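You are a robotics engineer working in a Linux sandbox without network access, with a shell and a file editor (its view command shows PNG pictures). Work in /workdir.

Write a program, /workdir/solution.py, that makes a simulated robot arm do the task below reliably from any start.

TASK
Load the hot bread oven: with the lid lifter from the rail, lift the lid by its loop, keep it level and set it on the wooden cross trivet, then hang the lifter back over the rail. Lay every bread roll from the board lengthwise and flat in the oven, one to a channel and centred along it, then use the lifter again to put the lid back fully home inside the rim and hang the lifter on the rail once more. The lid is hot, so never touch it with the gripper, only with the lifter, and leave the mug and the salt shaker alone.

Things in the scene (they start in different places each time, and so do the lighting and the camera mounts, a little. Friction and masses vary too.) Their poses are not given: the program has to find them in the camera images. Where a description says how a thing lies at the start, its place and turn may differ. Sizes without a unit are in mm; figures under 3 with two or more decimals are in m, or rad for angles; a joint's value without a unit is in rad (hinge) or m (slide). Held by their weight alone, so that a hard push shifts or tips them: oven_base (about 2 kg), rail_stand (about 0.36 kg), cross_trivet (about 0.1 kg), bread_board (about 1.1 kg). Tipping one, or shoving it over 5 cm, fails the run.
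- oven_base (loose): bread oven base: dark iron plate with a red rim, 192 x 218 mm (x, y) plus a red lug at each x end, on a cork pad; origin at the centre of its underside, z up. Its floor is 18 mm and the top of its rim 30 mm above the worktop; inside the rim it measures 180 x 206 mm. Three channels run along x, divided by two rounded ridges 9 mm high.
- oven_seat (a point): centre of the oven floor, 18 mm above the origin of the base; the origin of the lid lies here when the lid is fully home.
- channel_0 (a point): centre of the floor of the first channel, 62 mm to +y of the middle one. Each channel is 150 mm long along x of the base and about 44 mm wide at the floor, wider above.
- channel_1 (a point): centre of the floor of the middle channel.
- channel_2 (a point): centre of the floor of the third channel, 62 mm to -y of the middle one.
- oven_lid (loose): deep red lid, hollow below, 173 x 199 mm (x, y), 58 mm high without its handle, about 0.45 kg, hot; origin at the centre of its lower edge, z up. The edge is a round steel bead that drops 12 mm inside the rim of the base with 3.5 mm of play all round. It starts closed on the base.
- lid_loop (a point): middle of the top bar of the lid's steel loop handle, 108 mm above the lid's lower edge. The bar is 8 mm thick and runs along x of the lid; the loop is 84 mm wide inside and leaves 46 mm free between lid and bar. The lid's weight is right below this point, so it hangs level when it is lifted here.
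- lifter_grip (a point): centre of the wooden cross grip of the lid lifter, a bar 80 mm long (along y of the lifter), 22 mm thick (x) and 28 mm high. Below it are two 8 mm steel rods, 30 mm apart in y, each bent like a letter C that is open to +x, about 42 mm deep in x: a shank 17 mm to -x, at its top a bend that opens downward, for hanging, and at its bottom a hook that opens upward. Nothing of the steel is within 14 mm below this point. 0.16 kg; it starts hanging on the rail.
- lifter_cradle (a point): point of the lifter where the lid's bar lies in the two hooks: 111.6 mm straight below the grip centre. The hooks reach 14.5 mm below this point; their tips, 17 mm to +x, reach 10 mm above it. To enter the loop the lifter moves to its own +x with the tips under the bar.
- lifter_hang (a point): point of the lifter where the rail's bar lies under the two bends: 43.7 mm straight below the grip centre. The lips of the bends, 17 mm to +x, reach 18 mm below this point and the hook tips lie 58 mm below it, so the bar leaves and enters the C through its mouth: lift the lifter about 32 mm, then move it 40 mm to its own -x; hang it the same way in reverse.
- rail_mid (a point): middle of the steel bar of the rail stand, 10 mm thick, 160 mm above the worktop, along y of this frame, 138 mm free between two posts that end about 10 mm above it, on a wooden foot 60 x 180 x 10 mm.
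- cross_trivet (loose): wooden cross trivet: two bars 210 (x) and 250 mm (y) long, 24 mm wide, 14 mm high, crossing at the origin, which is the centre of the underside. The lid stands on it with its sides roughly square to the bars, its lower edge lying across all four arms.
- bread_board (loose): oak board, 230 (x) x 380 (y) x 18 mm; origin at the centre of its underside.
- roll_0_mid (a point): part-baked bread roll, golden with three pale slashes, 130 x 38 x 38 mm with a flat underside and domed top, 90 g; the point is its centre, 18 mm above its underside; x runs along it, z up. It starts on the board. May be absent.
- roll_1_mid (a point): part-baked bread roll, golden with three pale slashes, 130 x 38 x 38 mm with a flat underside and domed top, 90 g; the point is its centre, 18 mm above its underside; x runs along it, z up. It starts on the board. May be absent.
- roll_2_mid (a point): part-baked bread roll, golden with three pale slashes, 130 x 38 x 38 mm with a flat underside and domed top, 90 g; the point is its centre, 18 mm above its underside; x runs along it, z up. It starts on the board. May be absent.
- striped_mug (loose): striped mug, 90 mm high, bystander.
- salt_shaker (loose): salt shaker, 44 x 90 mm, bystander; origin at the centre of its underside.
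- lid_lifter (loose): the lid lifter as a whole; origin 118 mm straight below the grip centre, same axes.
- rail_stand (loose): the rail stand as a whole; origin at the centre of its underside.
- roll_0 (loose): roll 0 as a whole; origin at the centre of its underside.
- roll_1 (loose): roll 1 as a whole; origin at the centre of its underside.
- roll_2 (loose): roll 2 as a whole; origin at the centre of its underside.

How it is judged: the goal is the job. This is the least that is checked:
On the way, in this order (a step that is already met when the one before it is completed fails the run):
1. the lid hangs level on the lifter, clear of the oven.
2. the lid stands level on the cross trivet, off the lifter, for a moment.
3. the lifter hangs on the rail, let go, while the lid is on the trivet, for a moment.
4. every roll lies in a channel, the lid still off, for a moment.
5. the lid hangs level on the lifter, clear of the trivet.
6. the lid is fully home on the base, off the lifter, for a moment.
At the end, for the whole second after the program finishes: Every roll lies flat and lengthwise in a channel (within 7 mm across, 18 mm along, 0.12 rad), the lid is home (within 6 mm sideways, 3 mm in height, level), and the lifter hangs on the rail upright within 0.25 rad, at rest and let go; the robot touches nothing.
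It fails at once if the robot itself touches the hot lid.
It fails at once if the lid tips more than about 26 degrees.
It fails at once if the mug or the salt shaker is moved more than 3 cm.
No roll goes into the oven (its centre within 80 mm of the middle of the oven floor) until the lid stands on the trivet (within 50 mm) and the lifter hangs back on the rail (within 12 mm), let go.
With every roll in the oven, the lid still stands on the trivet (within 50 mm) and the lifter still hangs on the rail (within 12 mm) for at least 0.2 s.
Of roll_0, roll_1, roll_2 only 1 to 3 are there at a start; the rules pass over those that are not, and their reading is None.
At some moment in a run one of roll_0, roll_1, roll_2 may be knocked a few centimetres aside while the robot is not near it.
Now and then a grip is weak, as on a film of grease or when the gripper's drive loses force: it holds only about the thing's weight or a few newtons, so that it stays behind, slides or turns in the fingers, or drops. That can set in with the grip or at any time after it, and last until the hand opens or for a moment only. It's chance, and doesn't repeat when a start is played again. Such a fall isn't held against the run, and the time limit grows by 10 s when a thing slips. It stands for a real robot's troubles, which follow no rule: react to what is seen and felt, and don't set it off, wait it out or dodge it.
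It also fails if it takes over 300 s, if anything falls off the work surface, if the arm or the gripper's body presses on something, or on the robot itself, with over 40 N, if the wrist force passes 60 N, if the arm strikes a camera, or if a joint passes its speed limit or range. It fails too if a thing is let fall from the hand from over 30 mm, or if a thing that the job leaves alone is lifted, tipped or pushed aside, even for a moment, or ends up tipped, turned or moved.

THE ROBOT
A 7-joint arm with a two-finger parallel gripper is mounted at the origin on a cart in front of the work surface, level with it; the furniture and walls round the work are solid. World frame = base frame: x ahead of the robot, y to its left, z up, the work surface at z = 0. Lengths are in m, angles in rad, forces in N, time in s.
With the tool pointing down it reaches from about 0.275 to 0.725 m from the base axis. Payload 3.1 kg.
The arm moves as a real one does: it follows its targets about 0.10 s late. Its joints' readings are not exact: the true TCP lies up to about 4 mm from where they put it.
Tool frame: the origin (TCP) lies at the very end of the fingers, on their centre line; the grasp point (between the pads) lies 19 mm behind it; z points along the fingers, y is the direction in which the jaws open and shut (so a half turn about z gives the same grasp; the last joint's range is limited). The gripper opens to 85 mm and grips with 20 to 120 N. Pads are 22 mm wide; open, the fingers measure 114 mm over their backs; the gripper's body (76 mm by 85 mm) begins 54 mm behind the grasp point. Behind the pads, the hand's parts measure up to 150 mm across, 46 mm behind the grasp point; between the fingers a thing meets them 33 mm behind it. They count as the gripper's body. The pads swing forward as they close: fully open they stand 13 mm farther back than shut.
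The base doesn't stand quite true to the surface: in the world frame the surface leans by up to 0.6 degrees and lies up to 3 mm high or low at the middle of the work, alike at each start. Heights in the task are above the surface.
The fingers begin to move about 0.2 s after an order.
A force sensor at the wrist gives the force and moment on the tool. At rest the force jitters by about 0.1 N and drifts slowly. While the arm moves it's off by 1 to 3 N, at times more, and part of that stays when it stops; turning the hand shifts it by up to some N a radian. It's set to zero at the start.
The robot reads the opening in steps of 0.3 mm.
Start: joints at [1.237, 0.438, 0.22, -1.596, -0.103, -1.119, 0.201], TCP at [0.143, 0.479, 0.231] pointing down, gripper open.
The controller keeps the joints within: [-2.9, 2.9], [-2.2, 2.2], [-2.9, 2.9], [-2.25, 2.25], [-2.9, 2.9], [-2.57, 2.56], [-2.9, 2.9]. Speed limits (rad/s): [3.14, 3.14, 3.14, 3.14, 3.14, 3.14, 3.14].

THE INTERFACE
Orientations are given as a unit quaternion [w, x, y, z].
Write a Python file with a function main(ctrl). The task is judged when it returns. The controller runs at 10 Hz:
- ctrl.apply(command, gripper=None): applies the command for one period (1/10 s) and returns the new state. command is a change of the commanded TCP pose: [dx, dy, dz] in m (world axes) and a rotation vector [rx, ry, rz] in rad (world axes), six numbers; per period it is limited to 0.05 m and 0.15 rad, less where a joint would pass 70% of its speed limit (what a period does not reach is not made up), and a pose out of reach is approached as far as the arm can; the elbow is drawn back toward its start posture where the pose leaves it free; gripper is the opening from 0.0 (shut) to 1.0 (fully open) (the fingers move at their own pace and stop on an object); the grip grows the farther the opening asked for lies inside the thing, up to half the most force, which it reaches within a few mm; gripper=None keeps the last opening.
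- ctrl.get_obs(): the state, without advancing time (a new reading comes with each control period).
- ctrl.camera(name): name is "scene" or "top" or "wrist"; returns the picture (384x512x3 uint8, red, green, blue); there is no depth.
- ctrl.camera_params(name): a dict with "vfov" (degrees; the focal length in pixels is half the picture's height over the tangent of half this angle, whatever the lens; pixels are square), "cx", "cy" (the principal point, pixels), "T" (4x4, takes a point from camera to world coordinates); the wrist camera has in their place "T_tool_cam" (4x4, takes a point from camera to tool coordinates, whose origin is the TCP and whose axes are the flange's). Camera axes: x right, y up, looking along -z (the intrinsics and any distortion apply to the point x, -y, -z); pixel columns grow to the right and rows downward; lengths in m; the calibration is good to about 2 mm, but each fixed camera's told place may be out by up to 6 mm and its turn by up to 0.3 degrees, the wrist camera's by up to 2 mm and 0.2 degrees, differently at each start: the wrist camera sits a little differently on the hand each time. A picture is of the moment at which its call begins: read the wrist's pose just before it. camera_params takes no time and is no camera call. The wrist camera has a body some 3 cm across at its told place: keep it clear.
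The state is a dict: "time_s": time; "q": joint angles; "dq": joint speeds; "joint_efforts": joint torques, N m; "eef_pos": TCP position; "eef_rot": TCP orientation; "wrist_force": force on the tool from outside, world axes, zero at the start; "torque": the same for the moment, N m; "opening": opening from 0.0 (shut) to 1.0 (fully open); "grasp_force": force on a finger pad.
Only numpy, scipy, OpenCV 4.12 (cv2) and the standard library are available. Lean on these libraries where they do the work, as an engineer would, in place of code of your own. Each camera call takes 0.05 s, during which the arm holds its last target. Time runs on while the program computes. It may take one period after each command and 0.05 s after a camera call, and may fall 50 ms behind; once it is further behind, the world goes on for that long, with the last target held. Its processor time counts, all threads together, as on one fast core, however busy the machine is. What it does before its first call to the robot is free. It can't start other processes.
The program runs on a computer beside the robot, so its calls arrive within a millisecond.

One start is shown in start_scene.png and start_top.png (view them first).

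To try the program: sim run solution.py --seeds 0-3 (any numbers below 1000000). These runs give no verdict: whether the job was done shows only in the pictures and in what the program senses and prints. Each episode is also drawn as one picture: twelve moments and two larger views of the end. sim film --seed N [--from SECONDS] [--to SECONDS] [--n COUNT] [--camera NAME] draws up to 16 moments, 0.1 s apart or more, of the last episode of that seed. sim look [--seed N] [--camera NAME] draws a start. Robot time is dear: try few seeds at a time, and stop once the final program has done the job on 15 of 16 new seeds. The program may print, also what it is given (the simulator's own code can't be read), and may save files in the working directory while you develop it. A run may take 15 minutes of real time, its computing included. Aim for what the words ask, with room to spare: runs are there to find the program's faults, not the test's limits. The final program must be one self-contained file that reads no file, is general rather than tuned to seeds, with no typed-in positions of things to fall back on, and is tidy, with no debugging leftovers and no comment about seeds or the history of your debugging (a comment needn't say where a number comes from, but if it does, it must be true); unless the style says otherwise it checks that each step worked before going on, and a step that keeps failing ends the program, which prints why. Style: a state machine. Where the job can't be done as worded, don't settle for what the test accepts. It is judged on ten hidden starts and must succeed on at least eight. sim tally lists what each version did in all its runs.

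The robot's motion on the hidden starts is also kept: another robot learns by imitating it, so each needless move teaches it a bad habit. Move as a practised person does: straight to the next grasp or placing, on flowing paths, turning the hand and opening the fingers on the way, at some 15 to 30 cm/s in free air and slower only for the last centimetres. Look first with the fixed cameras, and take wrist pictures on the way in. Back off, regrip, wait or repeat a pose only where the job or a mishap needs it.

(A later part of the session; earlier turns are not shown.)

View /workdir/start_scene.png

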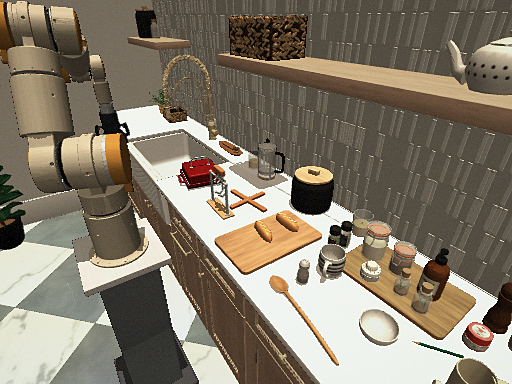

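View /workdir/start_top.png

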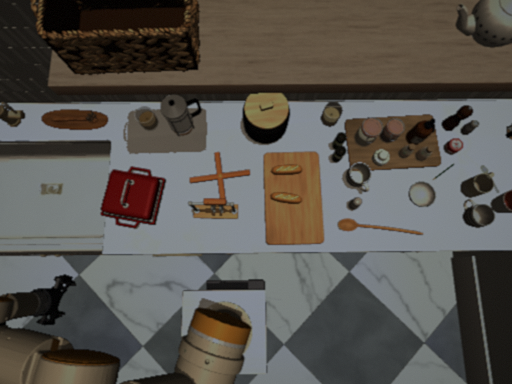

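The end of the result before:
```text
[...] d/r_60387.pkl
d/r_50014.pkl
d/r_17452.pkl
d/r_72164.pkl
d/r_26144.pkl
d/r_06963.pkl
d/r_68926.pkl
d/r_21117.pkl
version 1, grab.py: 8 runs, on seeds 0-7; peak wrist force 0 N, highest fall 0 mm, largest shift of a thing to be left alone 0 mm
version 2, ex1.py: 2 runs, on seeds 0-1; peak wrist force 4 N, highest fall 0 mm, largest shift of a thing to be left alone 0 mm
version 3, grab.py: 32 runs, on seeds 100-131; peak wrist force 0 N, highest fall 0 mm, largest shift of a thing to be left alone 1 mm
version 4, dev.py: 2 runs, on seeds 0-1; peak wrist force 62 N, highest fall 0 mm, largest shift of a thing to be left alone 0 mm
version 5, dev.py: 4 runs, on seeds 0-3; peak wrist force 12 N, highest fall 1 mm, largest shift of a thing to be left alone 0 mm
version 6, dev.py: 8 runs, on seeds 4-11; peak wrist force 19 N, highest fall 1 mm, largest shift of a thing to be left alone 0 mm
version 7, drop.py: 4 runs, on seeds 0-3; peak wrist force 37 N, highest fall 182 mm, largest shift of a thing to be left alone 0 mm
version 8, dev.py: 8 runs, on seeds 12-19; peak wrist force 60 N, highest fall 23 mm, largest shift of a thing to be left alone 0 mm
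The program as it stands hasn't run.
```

```bash
cd /workdir && python3 show.py r_76951 f; python3 show.py r_76951 l 55 63; python3 show.py r_76951 p 44 63
```

View /workdir/d/a.png

```text
  0.0 p0 locate:550 [ 0.4824  0.2863 -0.      0.168 ] d [  0.4  -1.7  -0.  -12. ] 0.98
  0.0 p0 locate:550 [ 0.4872 -0.3072 -0.0002 -1.5649] d [-0.8  0.8 -0.2  5.9] 0.93
  0.0 p0 locate:550 [ 0.5682 -0.0259 -0.     -0.1249] d [ 0.2  0.1 -0.   6. ] 0.93
  0.0 p0 locate:550 [ 0.4337 -0.0411 -0.     -0.0522  0.014  -0.0104] d [ -0.3   0.9  -0.  -11.3 -10.  -10.4] 0.67
  0.0 p0 survey:571 [ 0.6211 -0.3313  0.0178 -1.3715] d [ 3.8 -6.1 -0.  68.4] 0.83
  0.0 p0 survey:571 [ 0.4996 -0.319   0.0178 -1.5442] d [-1.7 -1.8 -0.  26.6] 0.86
  0.0 p0 survey:571 [ 0.3652 -0.3186  0.0178 -1.5085] d [-0.1 -1.3 -0.  62.3] 0.8
  2.4 p1 see_hung_lifter:620 [ 0.4429 -0.0406 -0.0019 -0.0499  0.014  -0.0104] d [ 9.2  0.5 -1.9  2.3  0.   0. ] 0.8
  2.4 p1 see_hung_lifter:621 [0.] d [0.] 0.0
  2.9 p2 see_hung_lifter:620 [ 0.4425 -0.0396 -0.0002 -0.0532  0.0075 -0.0063] d [ 8.9  1.4 -0.2 -0.9 -6.6  4.2] 0.87
  2.9 p2 see_hung_lifter:621 [0.] d [0.] 0.95
  2.9 p2 reach_lifter:662 [ 0.5802 -0.0265 -0.0006 -0.1242] d [12.  -0.6 -0.4  0.7] 0.99
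  4.4 p3 track_lifter:630 [-0.0004 -0.0006  0.0025 -0.     -0.     -0.0002] d [-0.4 -0.6  2.5 -0.  -0.  -0.2] 0.92
  4.9 p4 track_lifter:630 [-0.     -0.     -0.0001 -0.     -0.     -0.0051] d [-0.  -0.  -0.1 -0.  -0.  -5.1] 0.81
  6.8 p5 see_lid:742 [0.4911 0.2882 0.0034 0.1733] d [8.7 1.9 3.5 5.3] 0.99
  7.4 p6 track_lifter:630 [-0.0001 -0.0002  0.0011  0.      0.     -0.0052] d [-0.1 -0.2  1.1  0.   0.  -5.2] 1.0
  7.4 p6 see_lid:742 [0.4898 0.2876 0.0041 0.1723] d [-1.3 -0.6  0.7 -0.9] 0.96
  9.3 p7 track_lifter:630 [-0.0001 -0.0002  0.0016 -0.      0.     -0.0029] d [-0.1 -0.2  1.6 -0.   0.  -2.9] 0.97
  9.7 p8 track_lifter:630 [-0.0001 -0.0002  0.0017 -0.     -0.     -0.0048] d [-0.1 -0.2  1.7 -0.  -0.  -4.8] 1.0
  9.7 p8 see_slung_lid:751 [ 0.0012 -0.0002  0.0017 -0.0013 -0.0065  0.0172] d [ 1.2 -0.2  1.7 -1.3 -6.5 17.2] 1.0
 12.2 p9 track_lifter:630 [-0.0001 -0.0003  0.0016 -0.     -0.     -0.0025] d [-0.1 -0.3  1.6 -0.  -0.  -2.5] 1.0
 12.2 p9 see_slung_lid:751 [ 0.0011 -0.0003  0.0015  0.0002 -0.0011  0.0268] d [-0.1 -0.1 -0.1  1.5 -1.1 26.8] 1.0
 13.2 p10 track_lifter:630 [-0.0001 -0.0003  0.0019  0.      0.     -0.003 ] d [-0.1 -0.3  1.9  0.   0.  -3. ] 0.97
 13.2 p10 set_lid:848 [ 0.5793 -0.0257  0.0167 -0.1264  0.013   0.0076] d [-0.8  0.9  3.3 -2.2 13.   7.6] 1.0
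 15.7 p11 track_lifter:630 [-0.0001 -0.0001 -0.0001 -0.      0.     -0.0002] d [-0.1 -0.1 -0.1 -0.   0.  -0.2] 0.67
 15.7 p11 <genexpr>:633 [-0.     -0.006  -0.      0.      0.     -0.0008] d [-0.  -0.   8.   0.   0.  -0.8] 0.33
 15.7 p11 <genexpr>:633 [-0.0001 -0.006  -0.02    0.     -0.      0.    ] d [-0.1 -0.   0.   0.  -0.   0. ] 0.21
 15.7 p11 <genexpr>:633 [-0.0001 -0.0001 -0.0004 -0.      0.      0.0004] d [-0.1 -0.1  7.6 -0.   0.   0.4] 0.69
 15.7 p11 <genexpr>:633 [-0.0001  0.0019 -0.0158  0.     -0.     -0.0007] d [-0.1  1.9  4.2  0.  -0.  -0.7] 0.51
 15.7 p11 <genexpr>:633 [-0.0001  0.0019 -0.0016 -0.      0.     -0.0038] d [-0.1 -4.1  6.4 -0.   0.  -3.8] 0.36
 15.7 p11 <genexpr>:633 [-0.      0.0019 -0.016  -0.     -0.     -0.    ] d [-0.  -4.1  4.  -0.  -0.  -0. ] 0.49
 15.7 p11 hang_lifter:706 [ 0.4425 -0.0396  0.0008 -0.0436] d [-0.   0.  -0.   9.6] 0.86
 18.3 p12 see_hung_lifter:620 [ 0.4419 -0.0398  0.0016 -0.0553  0.0003  0.009 ] d [ -0.6  -0.2   0.8 -11.7   0.3   9. ] 0.84
 18.3 p12 see_hung_lifter:621 [0.] d [0.] 0.84
 19.6 p13 see_rolls:909 [ 0.4989 -0.308   0.0004 -1.5611] d [11.7 -0.8  0.6  3.9] 0.94
 19.6 p13 see_roll:890 [ 0.5069 -0.3144  0.0184 -1.5706] d [  7.4   4.6   0.1 -26.4] 0.97
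 19.6 p13 see_roll:890 [ 0.372  -0.3149  0.0184 -1.5612] d [  6.8   3.7   0.  -52.7] 0.94
 19.6 p13 see_roll:890 [ 0.6273 -0.3251  0.0184 -1.3944] d [  6.1   6.2   0.1 -22.8] 1.0
 20.0 p14 see_roll:890 [ 0.5063 -0.3147  0.0184 -1.5741] d [-0.7 -0.3  0.  -3.5] 0.98
 24.7 p15 place_roll:1009 [ 0.0018 -0.0004  0.0011 -0.0169 -0.0892] d [  1.8  -0.4   1.1 -16.9 -89.2] 0.95
 24.7 p15 place_roll:1012 [0.4896 0.2881 0.0041 0.1715] d [-0.2  0.5  0.  -0.9] 0.97
 26.6 p16 place_roll:1020 [-0.0027  0.0016  0.004   0.003 ] d [-2.7  1.6  4.   3. ] 0.93
 29.4 p17 see_rolls:909 [ 0.499  -0.3085  0.0006 -1.5616] d [ 0.  -0.5  0.2 -0.6] 0.93
 29.4 p17 see_roll:890 [ 0.3735 -0.3157  0.0187 -1.536 ] d [ 1.5 -0.8  0.1 25.2] 1.0
 29.4 p17 see_roll:890 [ 0.628  -0.3263  0.019  -1.4087] d [  0.7  -1.2   0.4 -14.4] 0.83
 29.7 p18 see_roll:890 [ 0.3731 -0.3159  0.0188 -1.5355] d [-0.4 -0.1  0.2  0.5] 0.99
 34.2 p19 place_roll:1009 [ 0.0017 -0.0004  0.0013 -0.0167 -0.0832] d [  1.7  -0.4   1.3 -16.7 -83.2] 0.94
 34.2 p19 place_roll:1012 [0.4899 0.288  0.0047 0.1717] d [ 0.2 -0.1  0.6  0.2] 0.98
 36.1 p20 place_roll:1020 [-0.0019 -0.0012  0.003  -0.0001] d [-1.9 -1.2  3.  -0.1] 0.94
 38.8 p21 see_rolls:909 [ 0.4987 -0.3075 -0.0009 -1.5612] d [-0.3  1.  -1.5  0.4] 0.97
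 38.8 p21 see_roll:890 [ 0.6265 -0.3253  0.0171 -1.4081] d [-1.5  1.  -0.   0.6] 1.0
 39.2 p22 see_roll:890 [ 0.6258 -0.3261  0.0173 -1.4119] d [-0.7 -0.8  0.2 -3.8] 0.98
 43.6 p23 place_roll:1009 [ 0.0005 -0.0002  0.0002 -0.0161 -0.0676] d [  0.5  -0.2   0.2 -16.1 -67.6] 0.92
 43.6 p23 place_roll:1012 [0.4901 0.288  0.0047 0.1719] d [ 0.3  0.  -0.   0.2] 0.97
 45.5 p24 place_roll:1020 [-0.0014 -0.0012  0.0024 -0.0015] d [-1.4 -1.2  2.4 -1.5] 0.94
 46.7 p25 see_hung_lifter:620 [ 0.4409 -0.0406 -0.0009 -0.0613 -0.0004  0.0041] d [-1.  -0.8 -2.5 -6.1 -0.7 -4.9] 0.72
 46.7 p25 see_hung_lifter:621 [0.] d [0.] 0.97
 47.2 p26 see_hung_lifter:620 [ 0.442  -0.0394  0.0003 -0.0546 -0.0005  0.0076] d [ 1.1  1.2  1.3  6.7 -0.   3.5] 0.87
 47.2 p26 see_hung_lifter:621 [0.] d [0.] 0.91
 48.6 p27 track_lifter:630 [-0.0004 -0.0008  0.0012 -0.     -0.     -0.0065] d [-0.4 -0.8  1.2 -0.  -0.  -6.5] 0.86
 49.1 p28 track_lifter:630 [-0.     -0.0001  0.0002 -0.     -0.     -0.0068] d [-0.  -0.1  0.2 -0.  -0.  -6.8] 0.86
 51.1 p29 see_lid:738 [ 0.5809 -0.0261  0.016  -0.127 ] d [ 1.5 -0.4 -0.7 -0.6] 1.0
 51.5 p30 track_lifter:630 [-0.0001 -0.0003  0.0011 -0.     -0.     -0.0042] d [-0.1 -0.3  1.1 -0.  -0.  -4.2] 1.0
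 51.5 p30 see_lid:738 [ 0.5804 -0.0261  0.016  -0.1266] d [-0.5 -0.1 -0.   0.4] 0.99
 53.4 p31 track_lifter:630 [-0.0001 -0.0003  0.0022  0.     -0.     -0.0064] d [-0.1 -0.3  2.2  0.  -0.  -6.4] 1.0
 53.9 p32 track_lifter:630 [-0.0001 -0.0004  0.0021 -0.     -0.     -0.0004] d [-0.1 -0.4  2.1 -0.  -0.  -0.4] 1.0
 53.9 p32 see_slung_lid:751 [ 0.0002 -0.0002  0.0018 -0.0026  0.0007 -0.0514] d [  0.2  -0.2   1.8  -2.6   0.7 -51.4] 1.0
 56.3 p33 track_lifter:630 [-0.0001 -0.0003  0.002  -0.     -0.     -0.003 ] d [-0.1 -0.3  2.  -0.  -0.  -3. ] 1.0
 56.3 p33 see_slung_lid:751 [ 0.     -0.      0.0022 -0.01    0.0199 -0.037 ] d [ -0.2   0.2   0.4  -7.4  19.9 -37. ] 1.0
 57.3 p34 track_lifter:630 [-0.0001 -0.0003  0.0019 -0.     -0.     -0.0055] d [-0.1 -0.3  1.9 -0.  -0.  -5.5] 1.0
 57.3 p34 set_lid:848 [0.4887 0.2881 0.0238 0.1755 0.0031 0.0076] d [-1.4  0.   1.1  3.6  3.1  7.6] 0.98
 60.0 p35 track_lifter:630 [-0.     -0.001   0.0088  0.      0.     -0.0043] d [-0.  -1.   8.8  0.   0.  -4.3] 0.74
 60.0 p35 <genexpr>:633 [ 0.     -0.0094  0.0081  0.      0.     -0.0033] d [ 0.  -3.4 16.1  0.   0.  -3.3] 0.38
 60.0 p35 <genexpr>:633 [-0.     -0.0082 -0.0223  0.     -0.      0.0001] d [-0.  -2.2 -2.3  0.  -0.   0.1] 0.23
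 60.0 p35 <genexpr>:633 [-0.      0.0001 -0.0015  0.      0.     -0.0019] d [-0.   0.1  6.5  0.   0.  -1.9] 0.59
 60.0 p35 <genexpr>:633 [ 0.      0.0018 -0.0144  0.      0.     -0.0012] d [ 0.   1.8  5.6  0.   0.  -1.2] 0.46
 60.0 p35 <genexpr>:633 [-0.      0.0011  0.0014 -0.      0.     -0.0035] d [-0.  -4.9  9.4 -0.   0.  -3.5] 0.36
 60.0 p35 <genexpr>:633 [ 0.      0.0024 -0.0185  0.      0.     -0.0012] d [ 0.  -3.6  1.5  0.   0.  -1.2] 0.44
 60.0 p35 hang_lifter:706 [ 0.4473 -0.0395  0.0007 -0.0547] d [ 5.3 -0.1 -0.  -0.1] 0.58
55.03 [ 574.7  134.2  292.4   24.1 -108.8    1.8] [-0.2 -0.7 -5.5] [0.01 0.15 0.01] 21.1 59.8
55.13 [ 570.4  155.7  292.4   43.8 -109.     2.5] [ 0.2 -0.1 -4.7] [-0.05  0.31 -0.  ] 21.1 59.8
55.23 [ 565.3  176.9  292.2   62.8 -110.2    3.5] [ 2.6 -0.  -5. ] [ 0.02 -0.05  0.01] 21.1 59.8
55.33 [ 555.3  196.5  289.1   82.3 -102.5    1.6] [ 1.  -0.1 -6.1] [-0.01  0.24  0.03] 21.1 59.8
55.43 [543.6 215.5 288.5 101.5 -98.5  -0.3] [ 0.9 -0.4 -5.9] [-0.03  0.26  0.01] 21.1 59.8
   -> move_lid 816 [ 0.4909  0.2888  0.2534  0.1745 -0.1    -0.    ]
55.53 [ 532.   234.8  288.7  120.7 -100.2    0.4] [-0.4  0.  -6. ] [0.06 0.18 0.02] 21.1 59.8
55.63 [ 520.   250.9  287.7  137.3 -100.5    0.5] [-0.2  0.7 -4.8] [0.03 0.34 0.01] 21.1 59.8
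55.73 [ 510.4  264.   284.9  150.5 -101.6    0.8] [-0.   0.9 -5.8] [0.06 0.26 0.03] 21.1 59.8
55.83 [ 502.3  274.2  280.1  161.2 -100.5    0.7] [ 0.6  0.  -5.7] [0.01 0.33 0.03] 21.1 59.8
   -> move_lid 816 [ 0.4909  0.2888  0.2354  0.1745 -0.1    -0.    ]
55.93 [ 496.1  282.5  275.   170.  -100.4    1.6] [ 0.4  0.6 -6.7] [0.06 0.34 0.02] 21.1 59.8
56.03 [ 492.9  287.1  271.2  174.1 -103.8    2.2] [ 0.1  0.9 -5.5] [0.04 0.31 0.02] 21.1 59.8
56.13 [ 492.1  288.4  266.5  174.4 -106.6    1.9] [-0.2  0.1 -4.8] [0.05 0.2  0.02] 21.1 59.8
56.23 [ 491.7  287.5  258.3  172.9 -102.8    0.4] [ 0.3 -0.6 -6.2] [-0.07  0.24  0.  ] 21.1 59.8
56.33 [491.5 287.  251.  172.3 -99.7  -0.7] [ 0.1 -0.3 -5.3] [-0.07  0.38  0.02] 21.1 59.9
   -> move_lid 816 [ 0.4911  0.2887  0.195   0.182  -0.1    -0.    ]
56.48 [490.8 287.1 244.8 172.8 -97.5  -1.4] [-0.3 -0.5 -5.6] [-0.17  0.48  0.  ] 21.1 59.8
56.58 [ 491.4  288.1  241.8  173.4 -100.1   -0. ] [-0.1  0.2 -5.5] [-0.07  0.21 -0.03] 21.1 59.8
56.68 [491.1 288.  237.8 174.3 -99.4  -0.5] [-0.1 -0.1 -5.5] [-0.08  0.4  -0.01] 21.1 59.8
56.78 [490.9 288.4 233.7 174.9 -99.1  -0.2] [ 0.3  0.2 -5.3] [-0.02  0.32  0.  ] 21.1 59.8
56.88 [491.  288.5 229.8 175.8 -99.5  -0.3] [ 0.1  0.5 -5.2] [-0.03  0.33  0.  ] 21.1 59.8
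56.98 [491.  287.9 225.7 176.3 -99.2  -1.5] [-0.4 -1.4 -3.9] [-0.51  0.34 -0.03] 21.1 60.0
57.08 [ 491.3  288.6  221.5  177.1 -100.5   -0.2] [ 1.5 -1.  -4.8] [-0.3  -0.04 -0.02] 21.1 59.9
57.18 [ 491.5  289.   217.6  177.9 -101.1    0.5] [-0.3  0.1 -1.1] [-0.05  0.12  0.01] 21.1 60.4
57.28 [ 491.3  288.9  213.   179.  -100.7    0.3] [ 0.5 -0.5 -1.2] [-0.06  0.15  0.02] 21.1 60.4
   -> move_lifter 732 [ 0.4978  0.2434  0.1984  0.1755 -0.1    -0.    ]
57.43 [490.7 288.4 207.6 179.3 -98.8  -0.3] [ 0.4  0.1 -1.3] [-0.05  0.14  0.01] 21.1 60.4
57.53 [ 491.4  287.6  204.9  178.1 -100.5    0.5] [ 0.8  0.1 -1.4] [-0.02  0.13  0.01] 21.1 60.4
57.63 [ 491.2  285.4  201.8  181.3 -100.    -1.1] [ 0.8 -0.1 -1.4] [-0.06  0.12  0.02] 21.1 60.4
57.73 [ 491.2  283.4  199.6  186.4 -100.6   -2.4] [ 0.2  0.2 -1.6] [-0.02  0.14  0.01] 21.1 60.4
57.83 [ 491.9  279.3  197.8  187.4 -100.5   -2.5] [ 0.5  0.3 -1. ] [-0.    0.14  0.01] 21.1 60.4
57.93 [492.6 272.4 195.5 183.  -97.   -2.1] [ 0.5  0.3 -1.7] [-0.03  0.13  0.01] 21.1 60.4
   -> hang_lifter 701 [ 0.4978  0.2434  0.3038  0.1755 -0.1    -0.    ]
58.03 [493.2 264.4 193.9 178.9 -92.6  -2.6] [-0.1  0.2 -2.5] [-0.09  0.18 -0.01] 21.1 60.3
58.13 [496.1 258.9 198.9 175.9 -98.9   1.2] [ 1.1  0.3 -1.3] [0.01 0.02 0.01] 21.1 60.3
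58.23 [495.2 252.2 206.2 175.1 -96.6  -0.6] [-0.1 -0.4 -1.6] [-0.09  0.17  0.02] 21.1 60.3
58.33 [495.8 247.1 216.8 172.9 -96.9  -1.6] [ 1.  -0.9 -2.2] [-0.05  0.14  0.  ] 21.1 60.3
58.43 [ 497.9  243.4  230.9  170.3 -100.3   -1.6] [ 0.3 -0.9 -2. ] [-0.07  0.1  -0.  ] 21.1 60.3
   -> hang_lifter 702 [ 0.4856 -0.0407  0.3038  1.5162 -0.1    -0.    ]
58.53 [ 498.1  241.8  245.9  177.4 -101.2   -0.6] [ 0.4  0.1 -1.4] [0.04 0.13 0.02] 21.1 60.4
58.63 [ 498.   237.   261.1  200.3 -101.5   -0.2] [ 0.2  0.9 -1.7] [0.01 0.11 0.  ] 21.1 60.4
58.73 [ 497.7  228.7  275.8  241.3 -102.3    0. ] [ 0.8  1.4 -1.2] [0.01 0.12 0.03] 21.1 60.4
58.83 [ 497.3  216.4  287.9  301.2 -103.1    0.1] [ 0.6  0.5 -1.8] [-0.02  0.19  0.02] 21.1 60.4
58.93 [ 498.9  201.   298.8  379.5 -109.1    0.7] [ 1.   1.3 -1.4] [0.02 0.05 0.03] 21.1 60.4
59.03 [ 498.2  180.3  304.9  477.6 -109.7   -0.7] [ 1.5  0.9 -1.8] [-0.    0.12  0.01] 21.1 60.4
59.13 [ 496.9  155.2  307.5  595.  -108.6   -2.4] [-0.4  0.7  0.7] [-0.05  0.12  0.03] 21.1 60.4
59.23 [ 495.5  126.4  307.6  724.1 -106.8   -4. ] [ 1.2  0.3 -0.8] [-0.12  0.11  0.01] 21.1 60.4
59.33 [ 494.1   97.3  307.5  856.4 -105.    -5.2] [ 0.2 -0.1 -1.2] [-0.13  0.1   0.02] 21.1 60.4
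59.43 [ 492.8   68.7  307.4  990.1 -103.7   -6.3] [ 0.9  1.6 -1.2] [-0.13  0.01  0.01] 21.1 60.4
   -> hang_lifter 703 [ 0.4856 -0.0407  0.2183  1.5162 -0.1    -0.    ]
59.53 [ 489.4   40.1  305.9 1116.7  -99.6   -4.3] [-0.5 -0.2 -1.6] [-0.23  0.07  0.  ] 21.1 60.4
59.63 [ 488.4   15.7  306.2 1228.5  -99.5   -9.5] [ 0.8 -0.5 -0.2] [-0.21  0.03  0.01] 21.1 60.4
59.73 [ 487.8   -4.2  302.2 1321.7  -98.5  -10.4] [ 0.6 -0.3 -1.8] [-0.19  0.02  0.01] 21.1 60.4
59.83 [ 486.8  -19.7  296.1 1395.7  -98.1   -8.1] [ 1.1  0.  -1.1] [-0.22  0.01  0.01] 21.1 60.4
59.93 [ 487.1  -30.8  289.  1450.2  -99.8   -8.5] [ 0.6 -0.8 -1. ] [-0.23 -0.04  0.  ] 21.1 60.4
60.03 [ 487.2  -36.6  278.2 1487.4 -102.6   -8.1] [-0.1 -0.4 -1. ] [-0.18  0.02  0.01] 21.1 60.4
   -> hang_lifter 710 [ 0.4735 -0.041   0.2095  1.5162 -0.1     0.    ]
60.23 [ 487.2  -39.8  262.7 1512.2 -101.7   -5.6] [0.2 0.5 0. ] [-0.07 -0.01  0.01] 21.1 60.4
60.33 [ 486.8  -42.4  250.3 1508.7 -100.7   -4.9] [-0.2 -0.8 -1.7] [-0.23 -0.02  0.01] 21.1 60.4
60.43 [ 483.6  -42.2  237.2 1508.7 -101.     2.4] [-0.3  0.1 -1.5] [-0.17  0.01  0.  ] 21.1 60.4
60.53 [ 482.6  -41.3  227.7 1511.4 -100.8    2.7] [ 0.1 -0.3 -1.5] [-0.16 -0.03  0.01] 21.1 60.4
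   -> hang_lifter 711 [ 0.4415 -0.0393  0.2095  1.5162 -0.1     0.    ]
60.63 [ 480.9  -40.7  220.5 1514.  -100.1    2.5] [ 0.4 -0.  -1.7] [-0.14 -0.03  0.01] 21.1 60.4
60.73 [ 477.9  -40.9  215.4 1516.5  -98.1    2.3] [ 0.3  0.4 -1. ] [-0.12 -0.02  0.01] 21.1 60.4
60.83 [ 473.5  -41.1  211.  1517.8  -96.9    4.9] [ 1.   0.2 -1.3] [-0.16 -0.05  0.01] 21.1 60.4
60.93 [ 467.4  -40.1  208.1 1516.4  -99.6    8.3] [ 0.6  0.5 -1.8] [-0.14 -0.01 -0.  ] 21.1 60.4
   -> hang_lifter 712 [ 0.4415 -0.0393  0.1895  1.5162 -0.1     0.    ]
61.03 [ 462.6  -39.8  208.7 1516.3  -99.8    4. ] [ 0.3  0.4 -0.6] [-0.14 -0.    0.02] 21.1 60.4
61.13 [ 457.9  -39.5  208.1 1516.3  -99.8    0.3] [ 0.2 -0.2 -0.6] [-0.14  0.    0.01] 21.1 60.4
   -> hang_lifter 713 [ 0.4415 -0.0393  0.177   1.5162 -0.1     0.    ]
61.23 [ 452.9  -39.2  205.4 1516.2 -100.    -0.2] [-0.3  0.3  1.4] [-0.08  0.27  0.02] 21.1 60.8
61.33 [ 448.5  -39.   201.7 1516.1 -100.3   -0.4] [ 0.4 -0.2 -1. ] [-0.15  0.01  0.  ] 21.1 60.4
61.43 [ 445.3  -38.8  197.8 1516.1 -100.4   -0.8] [-0.1 -0.1 -1.4] [-0.15  0.03  0.03] 21.1 60.4
61.53 [ 443.9  -38.9  194.9 1516.4  -99.8   -4.4] [-0.1 -0.2 -1.4] [-0.13  0.01  0.01] 21.1 60.4
61.63 [ 443.4  -39.   191.1 1516.7  -99.5   -6.4] [-0.5  0.6 -1. ] [-0.14 -0.01  0.01] 21.1 60.4
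61.73 [ 442.5  -38.9  185.2 1516.3 -100.2   -2.6] [0.2 0.6 1. ] [-0.06  0.2   0.02] 21.1 60.6
61.83 [ 442.5  -39.   183.5 1516.7  -99.8   -1.3] [-9.5  4.1 55.5] [1.82 2.22 0.21] 21.1 68.3
```

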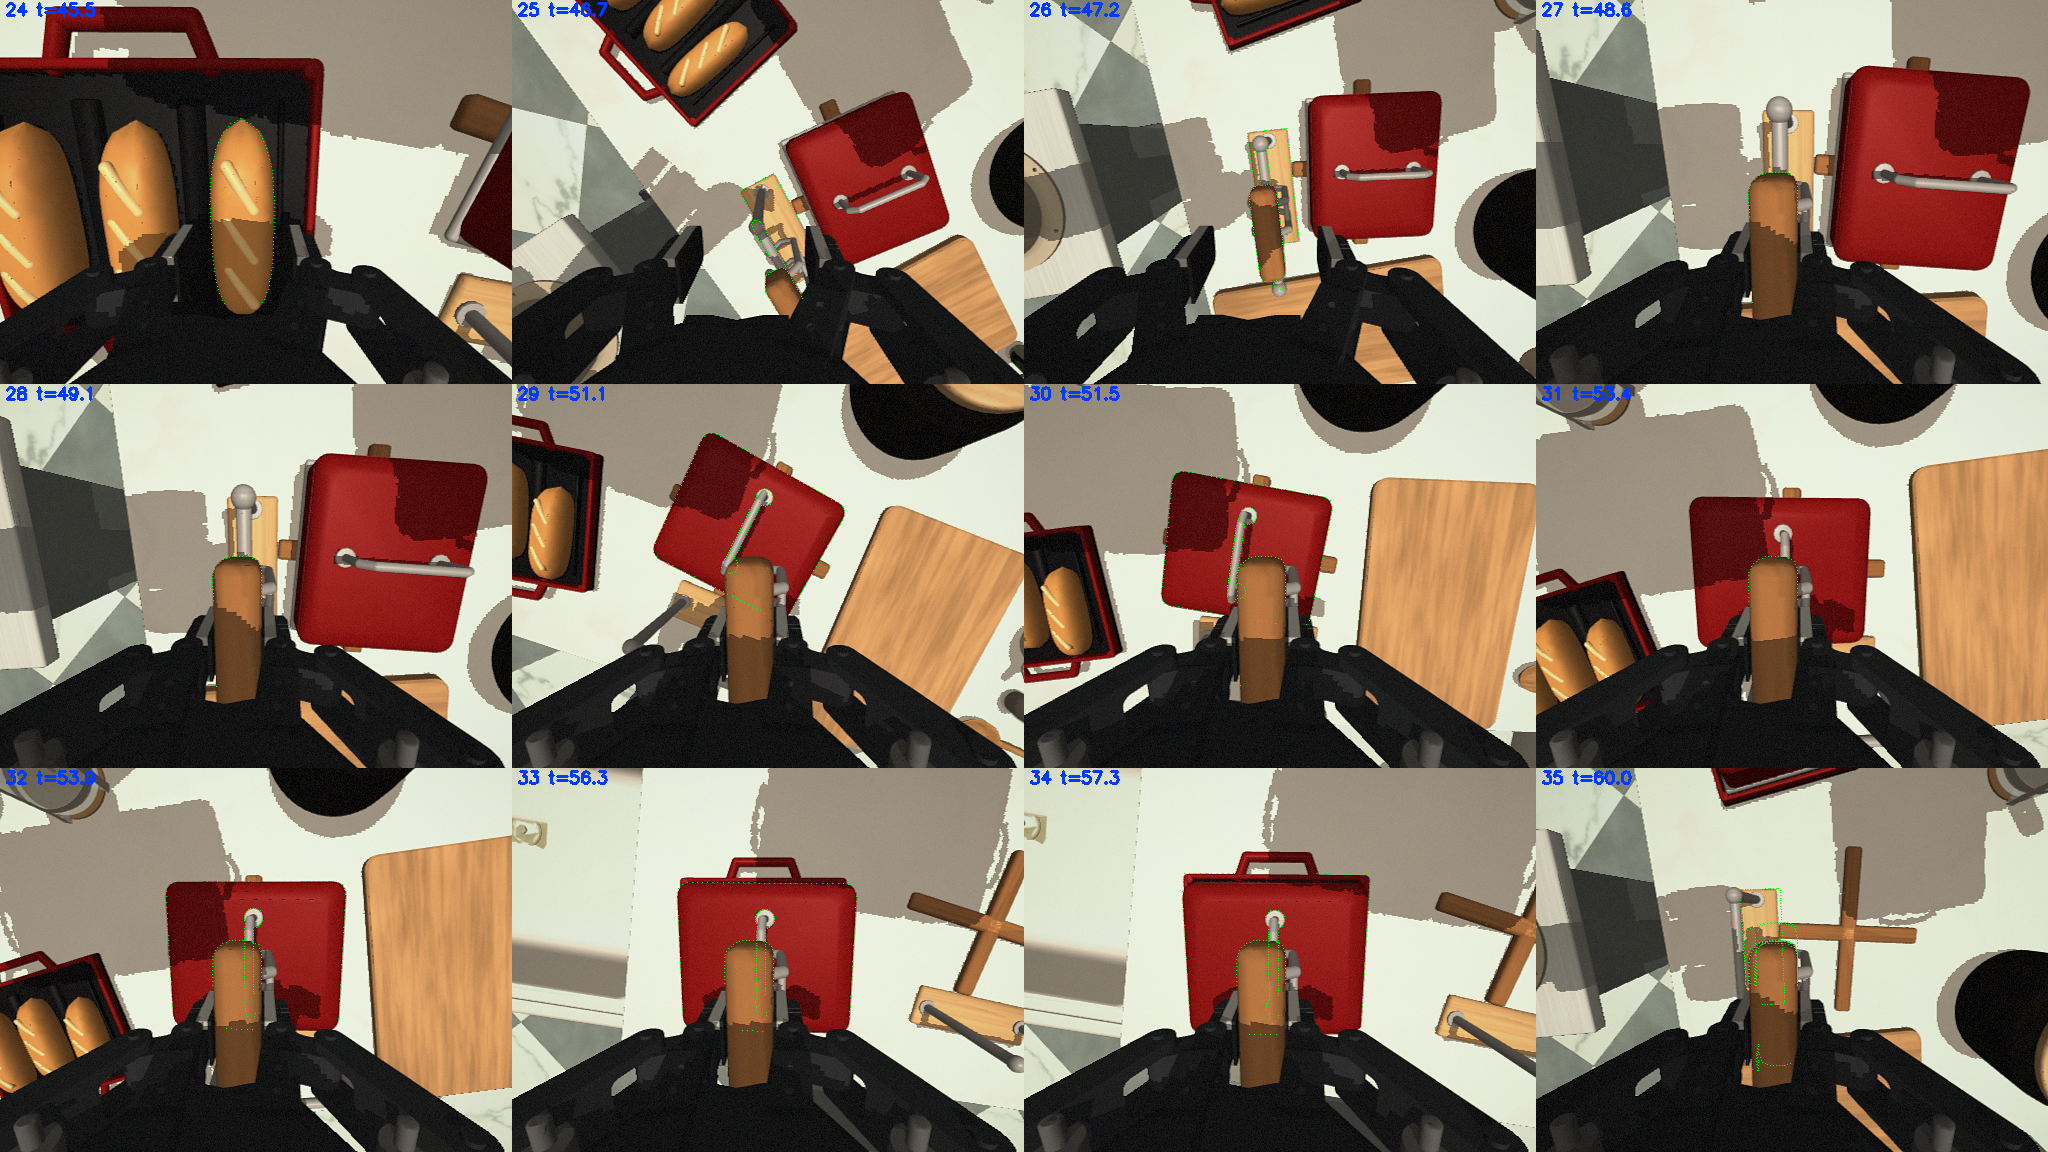

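```bash
cd /workdir && python3 show.py r_46846 f | grep -v genexpr; python3 show.py r_18239 f | grep -v genexpr | tail -32; python3 show.py r_18239 p 19 63
```

View /workdir/d/a.png

```text
  0.0 p0 locate:550 [ 0.5373 -0.3073 -0.0001 -0.0621] d [-0.7  2.7 -0.1 27.9] 1.0
  0.0 p0 locate:550 [ 0.515   0.2926 -0.0002 -1.4588] d [  1.    0.6  -0.2 -18.9] 0.96
  0.0 p0 locate:550 [ 0.5972 -0.0175 -0.     -0.1119] d [-0.8 -1.5 -0.  19. ] 0.95
  0.0 p0 locate:550 [ 0.4557  0.0254 -0.      0.026  -0.0155 -0.0051] d [-0.3 -6.6 -0.  26.   8.5 -5.1] 0.8
  0.0 p0 survey:571 [ 0.5135  0.3048  0.0178 -1.28  ] d [ 0.4  2.1 -0.  29. ] 0.93
  2.5 p1 see_hung_lifter:620 [ 0.4613  0.031  -0.0011  0.0438 -0.0113 -0.0177] d [  5.6   5.6  -1.   17.7   4.1 -12.6] 0.73
  2.5 p1 see_hung_lifter:621 [0.] d [0.] 0.21
  2.9 p2 see_hung_lifter:620 [ 0.4609  0.0316 -0.0052  0.0414 -0.0157  0.0014] d [ 5.2  6.1 -5.2 15.3 -0.2  6.5] 0.78
  2.9 p2 see_hung_lifter:621 [0.] d [0.] 0.72
  2.9 p2 reach_lifter:662 [ 0.6074 -0.0133 -0.0053 -0.0983] d [10.2  4.3 -0.1 13.7] 0.79
  4.5 p3 track_lifter:630 [-0.0003 -0.0016  0.0061  0.      0.      0.0038] d [-0.3 -1.6  6.1  0.   0.   3.8] 0.49
  5.0 p4 track_lifter:630 [-0.0001 -0.      0.0011  0.      0.     -0.005 ] d [-0.1 -0.   1.1  0.   0.  -5. ] 0.74
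  7.2 p5 see_lid:742 [ 0.5452 -0.3047  0.0005 -0.0553] d [7.9 2.7 0.6 6.7] 0.99
  7.9 p6 track_lifter:630 [-0.0002 -0.0002  0.0014 -0.     -0.     -0.0071] d [-0.2 -0.2  1.4 -0.  -0.  -7.1] 1.0
  7.9 p6 see_lid:742 [ 0.544  -0.3036  0.0003 -0.057 ] d [-1.1  1.1 -0.2 -1.7] 0.99
  9.8 p7 track_lifter:630 [-0.0003 -0.0004  0.0031 -0.      0.     -0.002 ] d [-0.3 -0.4  3.1 -0.   0.  -2. ] 1.0
 10.3 p8 track_lifter:630 [-0.0003 -0.0003  0.0029 -0.     -0.     -0.0027] d [-0.3 -0.3  2.9 -0.  -0.  -2.7] 1.0
 10.3 p8 see_slung_lid:751 [ 0.002  -0.0001  0.0036 -0.0013  0.0019  0.0077] d [ 2.  -0.1  3.6 -1.3  1.9  7.7] 1.0
 12.7 p9 track_lifter:630 [-0.0003 -0.0003  0.0028  0.     -0.     -0.003 ] d [-0.3 -0.3  2.8  0.  -0.  -3. ] 1.0
 12.7 p9 see_slung_lid:751 [ 0.0019 -0.0002  0.0038  0.0009  0.0022  0.0192] d [-0.1 -0.   0.2  2.2  2.2 19.2] 0.97
 13.6 p10 track_lifter:630 [-0.0003 -0.0003  0.003  -0.     -0.     -0.0054] d [-0.3 -0.3  3.  -0.  -0.  -5.4] 1.0
 13.6 p10 set_lid:848 [ 0.6069 -0.0129  0.0165 -0.0993  0.0078  0.0081] d [-0.5  0.4  7.8 -1.   7.8  8.1] 0.94
 14.9 p11 track_lifter:630 [-0.0003 -0.0003  0.0028  0.      0.     -0.0057] d [-0.3 -0.3  2.8  0.   0.  -5.7] 1.0
 14.9 p11 see_slung_lid:751 [ 0.0014 -0.0003  0.0037  0.0002 -0.0032  0.0053] d [-0.5 -0.1 -0.1 -0.7 -3.2  5.3] 0.94
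 15.9 p12 track_lifter:630 [-0.0003 -0.0003  0.003   0.      0.     -0.0068] d [-0.3 -0.3  3.   0.   0.  -6.8] 1.0
 15.9 p12 set_lid:848 [ 0.6062 -0.0137  0.0165 -0.0974  0.0107  0.0081] d [-1.2 -0.5  7.8  0.9 10.7  8.1] 0.95
 17.1 p13 track_lifter:630 [-0.0003 -0.0003  0.0028 -0.      0.     -0.0011] d [-0.3 -0.3  2.8 -0.   0.  -1.1] 1.0
 17.1 p13 see_slung_lid:751 [ 0.0009 -0.0002  0.0038 -0.0003  0.0017 -0.0192] d [ -0.5   0.1   0.1  -0.5   1.7 -19.2] 0.97
 18.1 p14 track_lifter:630 [-0.0003 -0.0003  0.0032 -0.     -0.     -0.0021] d [-0.3 -0.3  3.2 -0.  -0.  -2.1] 1.0
 18.1 p14 set_lid:848 [ 0.6073 -0.0136  0.0165 -0.1018  0.011   0.0072] d [-0.1 -0.3  7.8 -3.5 11.   7.2] 0.94
 19.4 p15 track_lifter:630 [-0.0003 -0.0003  0.0031  0.      0.     -0.003 ] d [-0.3 -0.3  3.1  0.   0.  -3. ] 1.0
 19.4 p15 see_slung_lid:751 [ 0.0008 -0.0002  0.0038 -0.0007  0.0012 -0.0207] d [ -0.1   0.   -0.   -0.4   1.2 -20.7] 0.97
 20.3 p16 track_lifter:630 [-0.0003 -0.0003  0.0036  0.     -0.     -0.0065] d [-0.3 -0.3  3.6  0.  -0.  -6.5] 0.97
 20.3 p16 set_lid:848 [ 0.6077 -0.0136  0.0165 -0.0983  0.01    0.0079] d [ 0.3 -0.4  7.8 -0.  10.   7.9] 0.94
  7.5 p6 see_lid:742 [ 0.4436 -0.2738  0.0008 -0.1255] d [-0.5  0.6  0.2 -3.9] 0.98
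  9.5 p7 track_lifter:630 [-0.0001 -0.0003  0.0022 -0.     -0.     -0.0025] d [-0.1 -0.3  2.2 -0.  -0.  -2.5] 1.0
  9.9 p8 track_lifter:630 [-0.0001 -0.0003  0.0022 -0.     -0.     -0.0006] d [-0.1 -0.3  2.2 -0.  -0.  -0.6] 1.0
  9.9 p8 see_slung_lid:751 [ 0.0021 -0.0001  0.0014 -0.001  -0.0023  0.0207] d [ 2.1 -0.1  1.4 -1.  -2.3 20.7] 1.0
 12.2 p9 track_lifter:630 [-0.0001 -0.0002  0.0015  0.     -0.     -0.0033] d [-0.1 -0.2  1.5  0.  -0.  -3.3] 0.97
 12.2 p9 see_slung_lid:751 [ 0.0022 -0.0001  0.0014 -0.0002  0.0021  0.0176] d [ 0.1 -0.   0.   0.8  2.1 17.6] 1.0
 13.1 p10 track_lifter:630 [-0.0001 -0.0002  0.0016  0.     -0.     -0.014 ] d [ -0.1  -0.2   1.6   0.   -0.  -14. ] 1.0
 13.1 p10 set_lid:848 [ 0.6309 -0.0722  0.0161 -0.1058  0.0133  0.0103] d [-1.1  0.7  2.1 -0.8 13.3 10.3] 0.98
 15.7 p11 track_lifter:630 [ 0.      0.     -0.0004 -0.     -0.     -0.0045] d [ 0.   0.  -0.4 -0.  -0.  -4.5] 0.92
 15.7 p11 hang_lifter:706 [0.4238 0.0337 0.0016 0.0071] d [-0.1 -0.1 -0.  11.6] 0.91
 18.2 p12 see_hung_lifter:620 [ 0.4238  0.0339  0.0022 -0.0067 -0.0004 -0.0503] d [  0.    0.2   0.6 -13.8  -0.4 -50.3] 0.85
 18.2 p12 see_hung_lifter:621 [0.] d [0.] 0.96
 19.6 p13 see_rolls:909 [0.5415 0.2957 0.0038 1.4848] d [-2.2 -0.4  4.  10. ] 0.94
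 19.6 p13 see_roll:890 [ 0.5477  0.2772  0.0218 -1.5238] d [ -2. -14.   0.   0.] 0.0
 19.6 p13 see_roll:890 [ 0.6517  0.2597  0.0219 -1.5707] d [ 0.4 -0.3  0.1  2.2] 0.68
 19.6 p13 see_roll:890 [ 0.6136  0.2988  0.022  -1.5824] d [  1.   -0.4   0.1 -11.6] 0.72
 20.5 p14 see_roll:890 [ 0.6134  0.2981  0.022  -1.5691] d [-0.2 -0.7  0.2 13.2] 0.87
 22.5 p15 see_roll:890 [ 0.6132  0.298   0.022  -1.5705] d [-0.3 -0.6  0.2  0.3] 0.85
 22.7 p16 see_rolls:909 [0.5411 0.295  0.0038 1.482 ] d [-0.3 -0.6 -0.  -2.8] 0.96
 22.7 p16 see_roll:890 [ 0.6133  0.2981  0.0219 -1.5716] d [ 0.   0.   0.2 -1. ] 0.84
 22.7 p16 see_roll:890 [ 0.6511  0.2617  0.0218 -1.5687] d [-0.6  2.1  0.   1.9] 0.71
 23.1 p17 see_roll:890 [ 0.6132  0.2981  0.0219 -1.5699] d [-0.   0.   0.2  1.6] 0.86
 25.1 p18 see_roll:890 [ 0.6133  0.298   0.0219 -1.5707] d [-0.1 -1.1  0.1  0.1] 0.88
 25.3 p19 see_rolls:909 [0.5411 0.295  0.0038 1.4815] d [ 0.  -0.   0.  -0.5] 0.96
 25.3 p19 see_roll:890 [ 0.6132  0.2981  0.0218 -1.5727] d [-0.  0.  0. -2.] 0.86
 25.3 p19 see_roll:890 [ 0.6515  0.2607  0.0218 -1.5517] d [ 0.4 -1.   0.  17. ] 0.72
 25.7 p20 see_roll:890 [ 0.6133  0.2982  0.0219 -1.5709] d [0.1 0.1 0.1 1.8] 0.86
 27.6 p21 see_roll:890 [ 0.6132  0.2981  0.0219 -1.5712] d [-0.6 -0.3  0.1 -0.4] 0.88
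 27.9 p22 see_rolls:909 [0.5411 0.295  0.0038 1.4816] d [-0.  -0.  -0.   0.1] 0.96
 27.9 p22 see_roll:890 [ 0.6132  0.2981  0.0218 -1.5715] d [-0.  -0.  -0.  -0.3] 0.88
 27.9 p22 see_roll:890 [ 0.6521  0.2592  0.0218 -1.5388] d [ 0.6 -1.5  0.  12.9] 0.78
 28.4 p23 see_roll:890 [ 0.6132  0.2979  0.0219 -1.5711] d [ 0.  -0.1  0.1  0.5] 0.89
```

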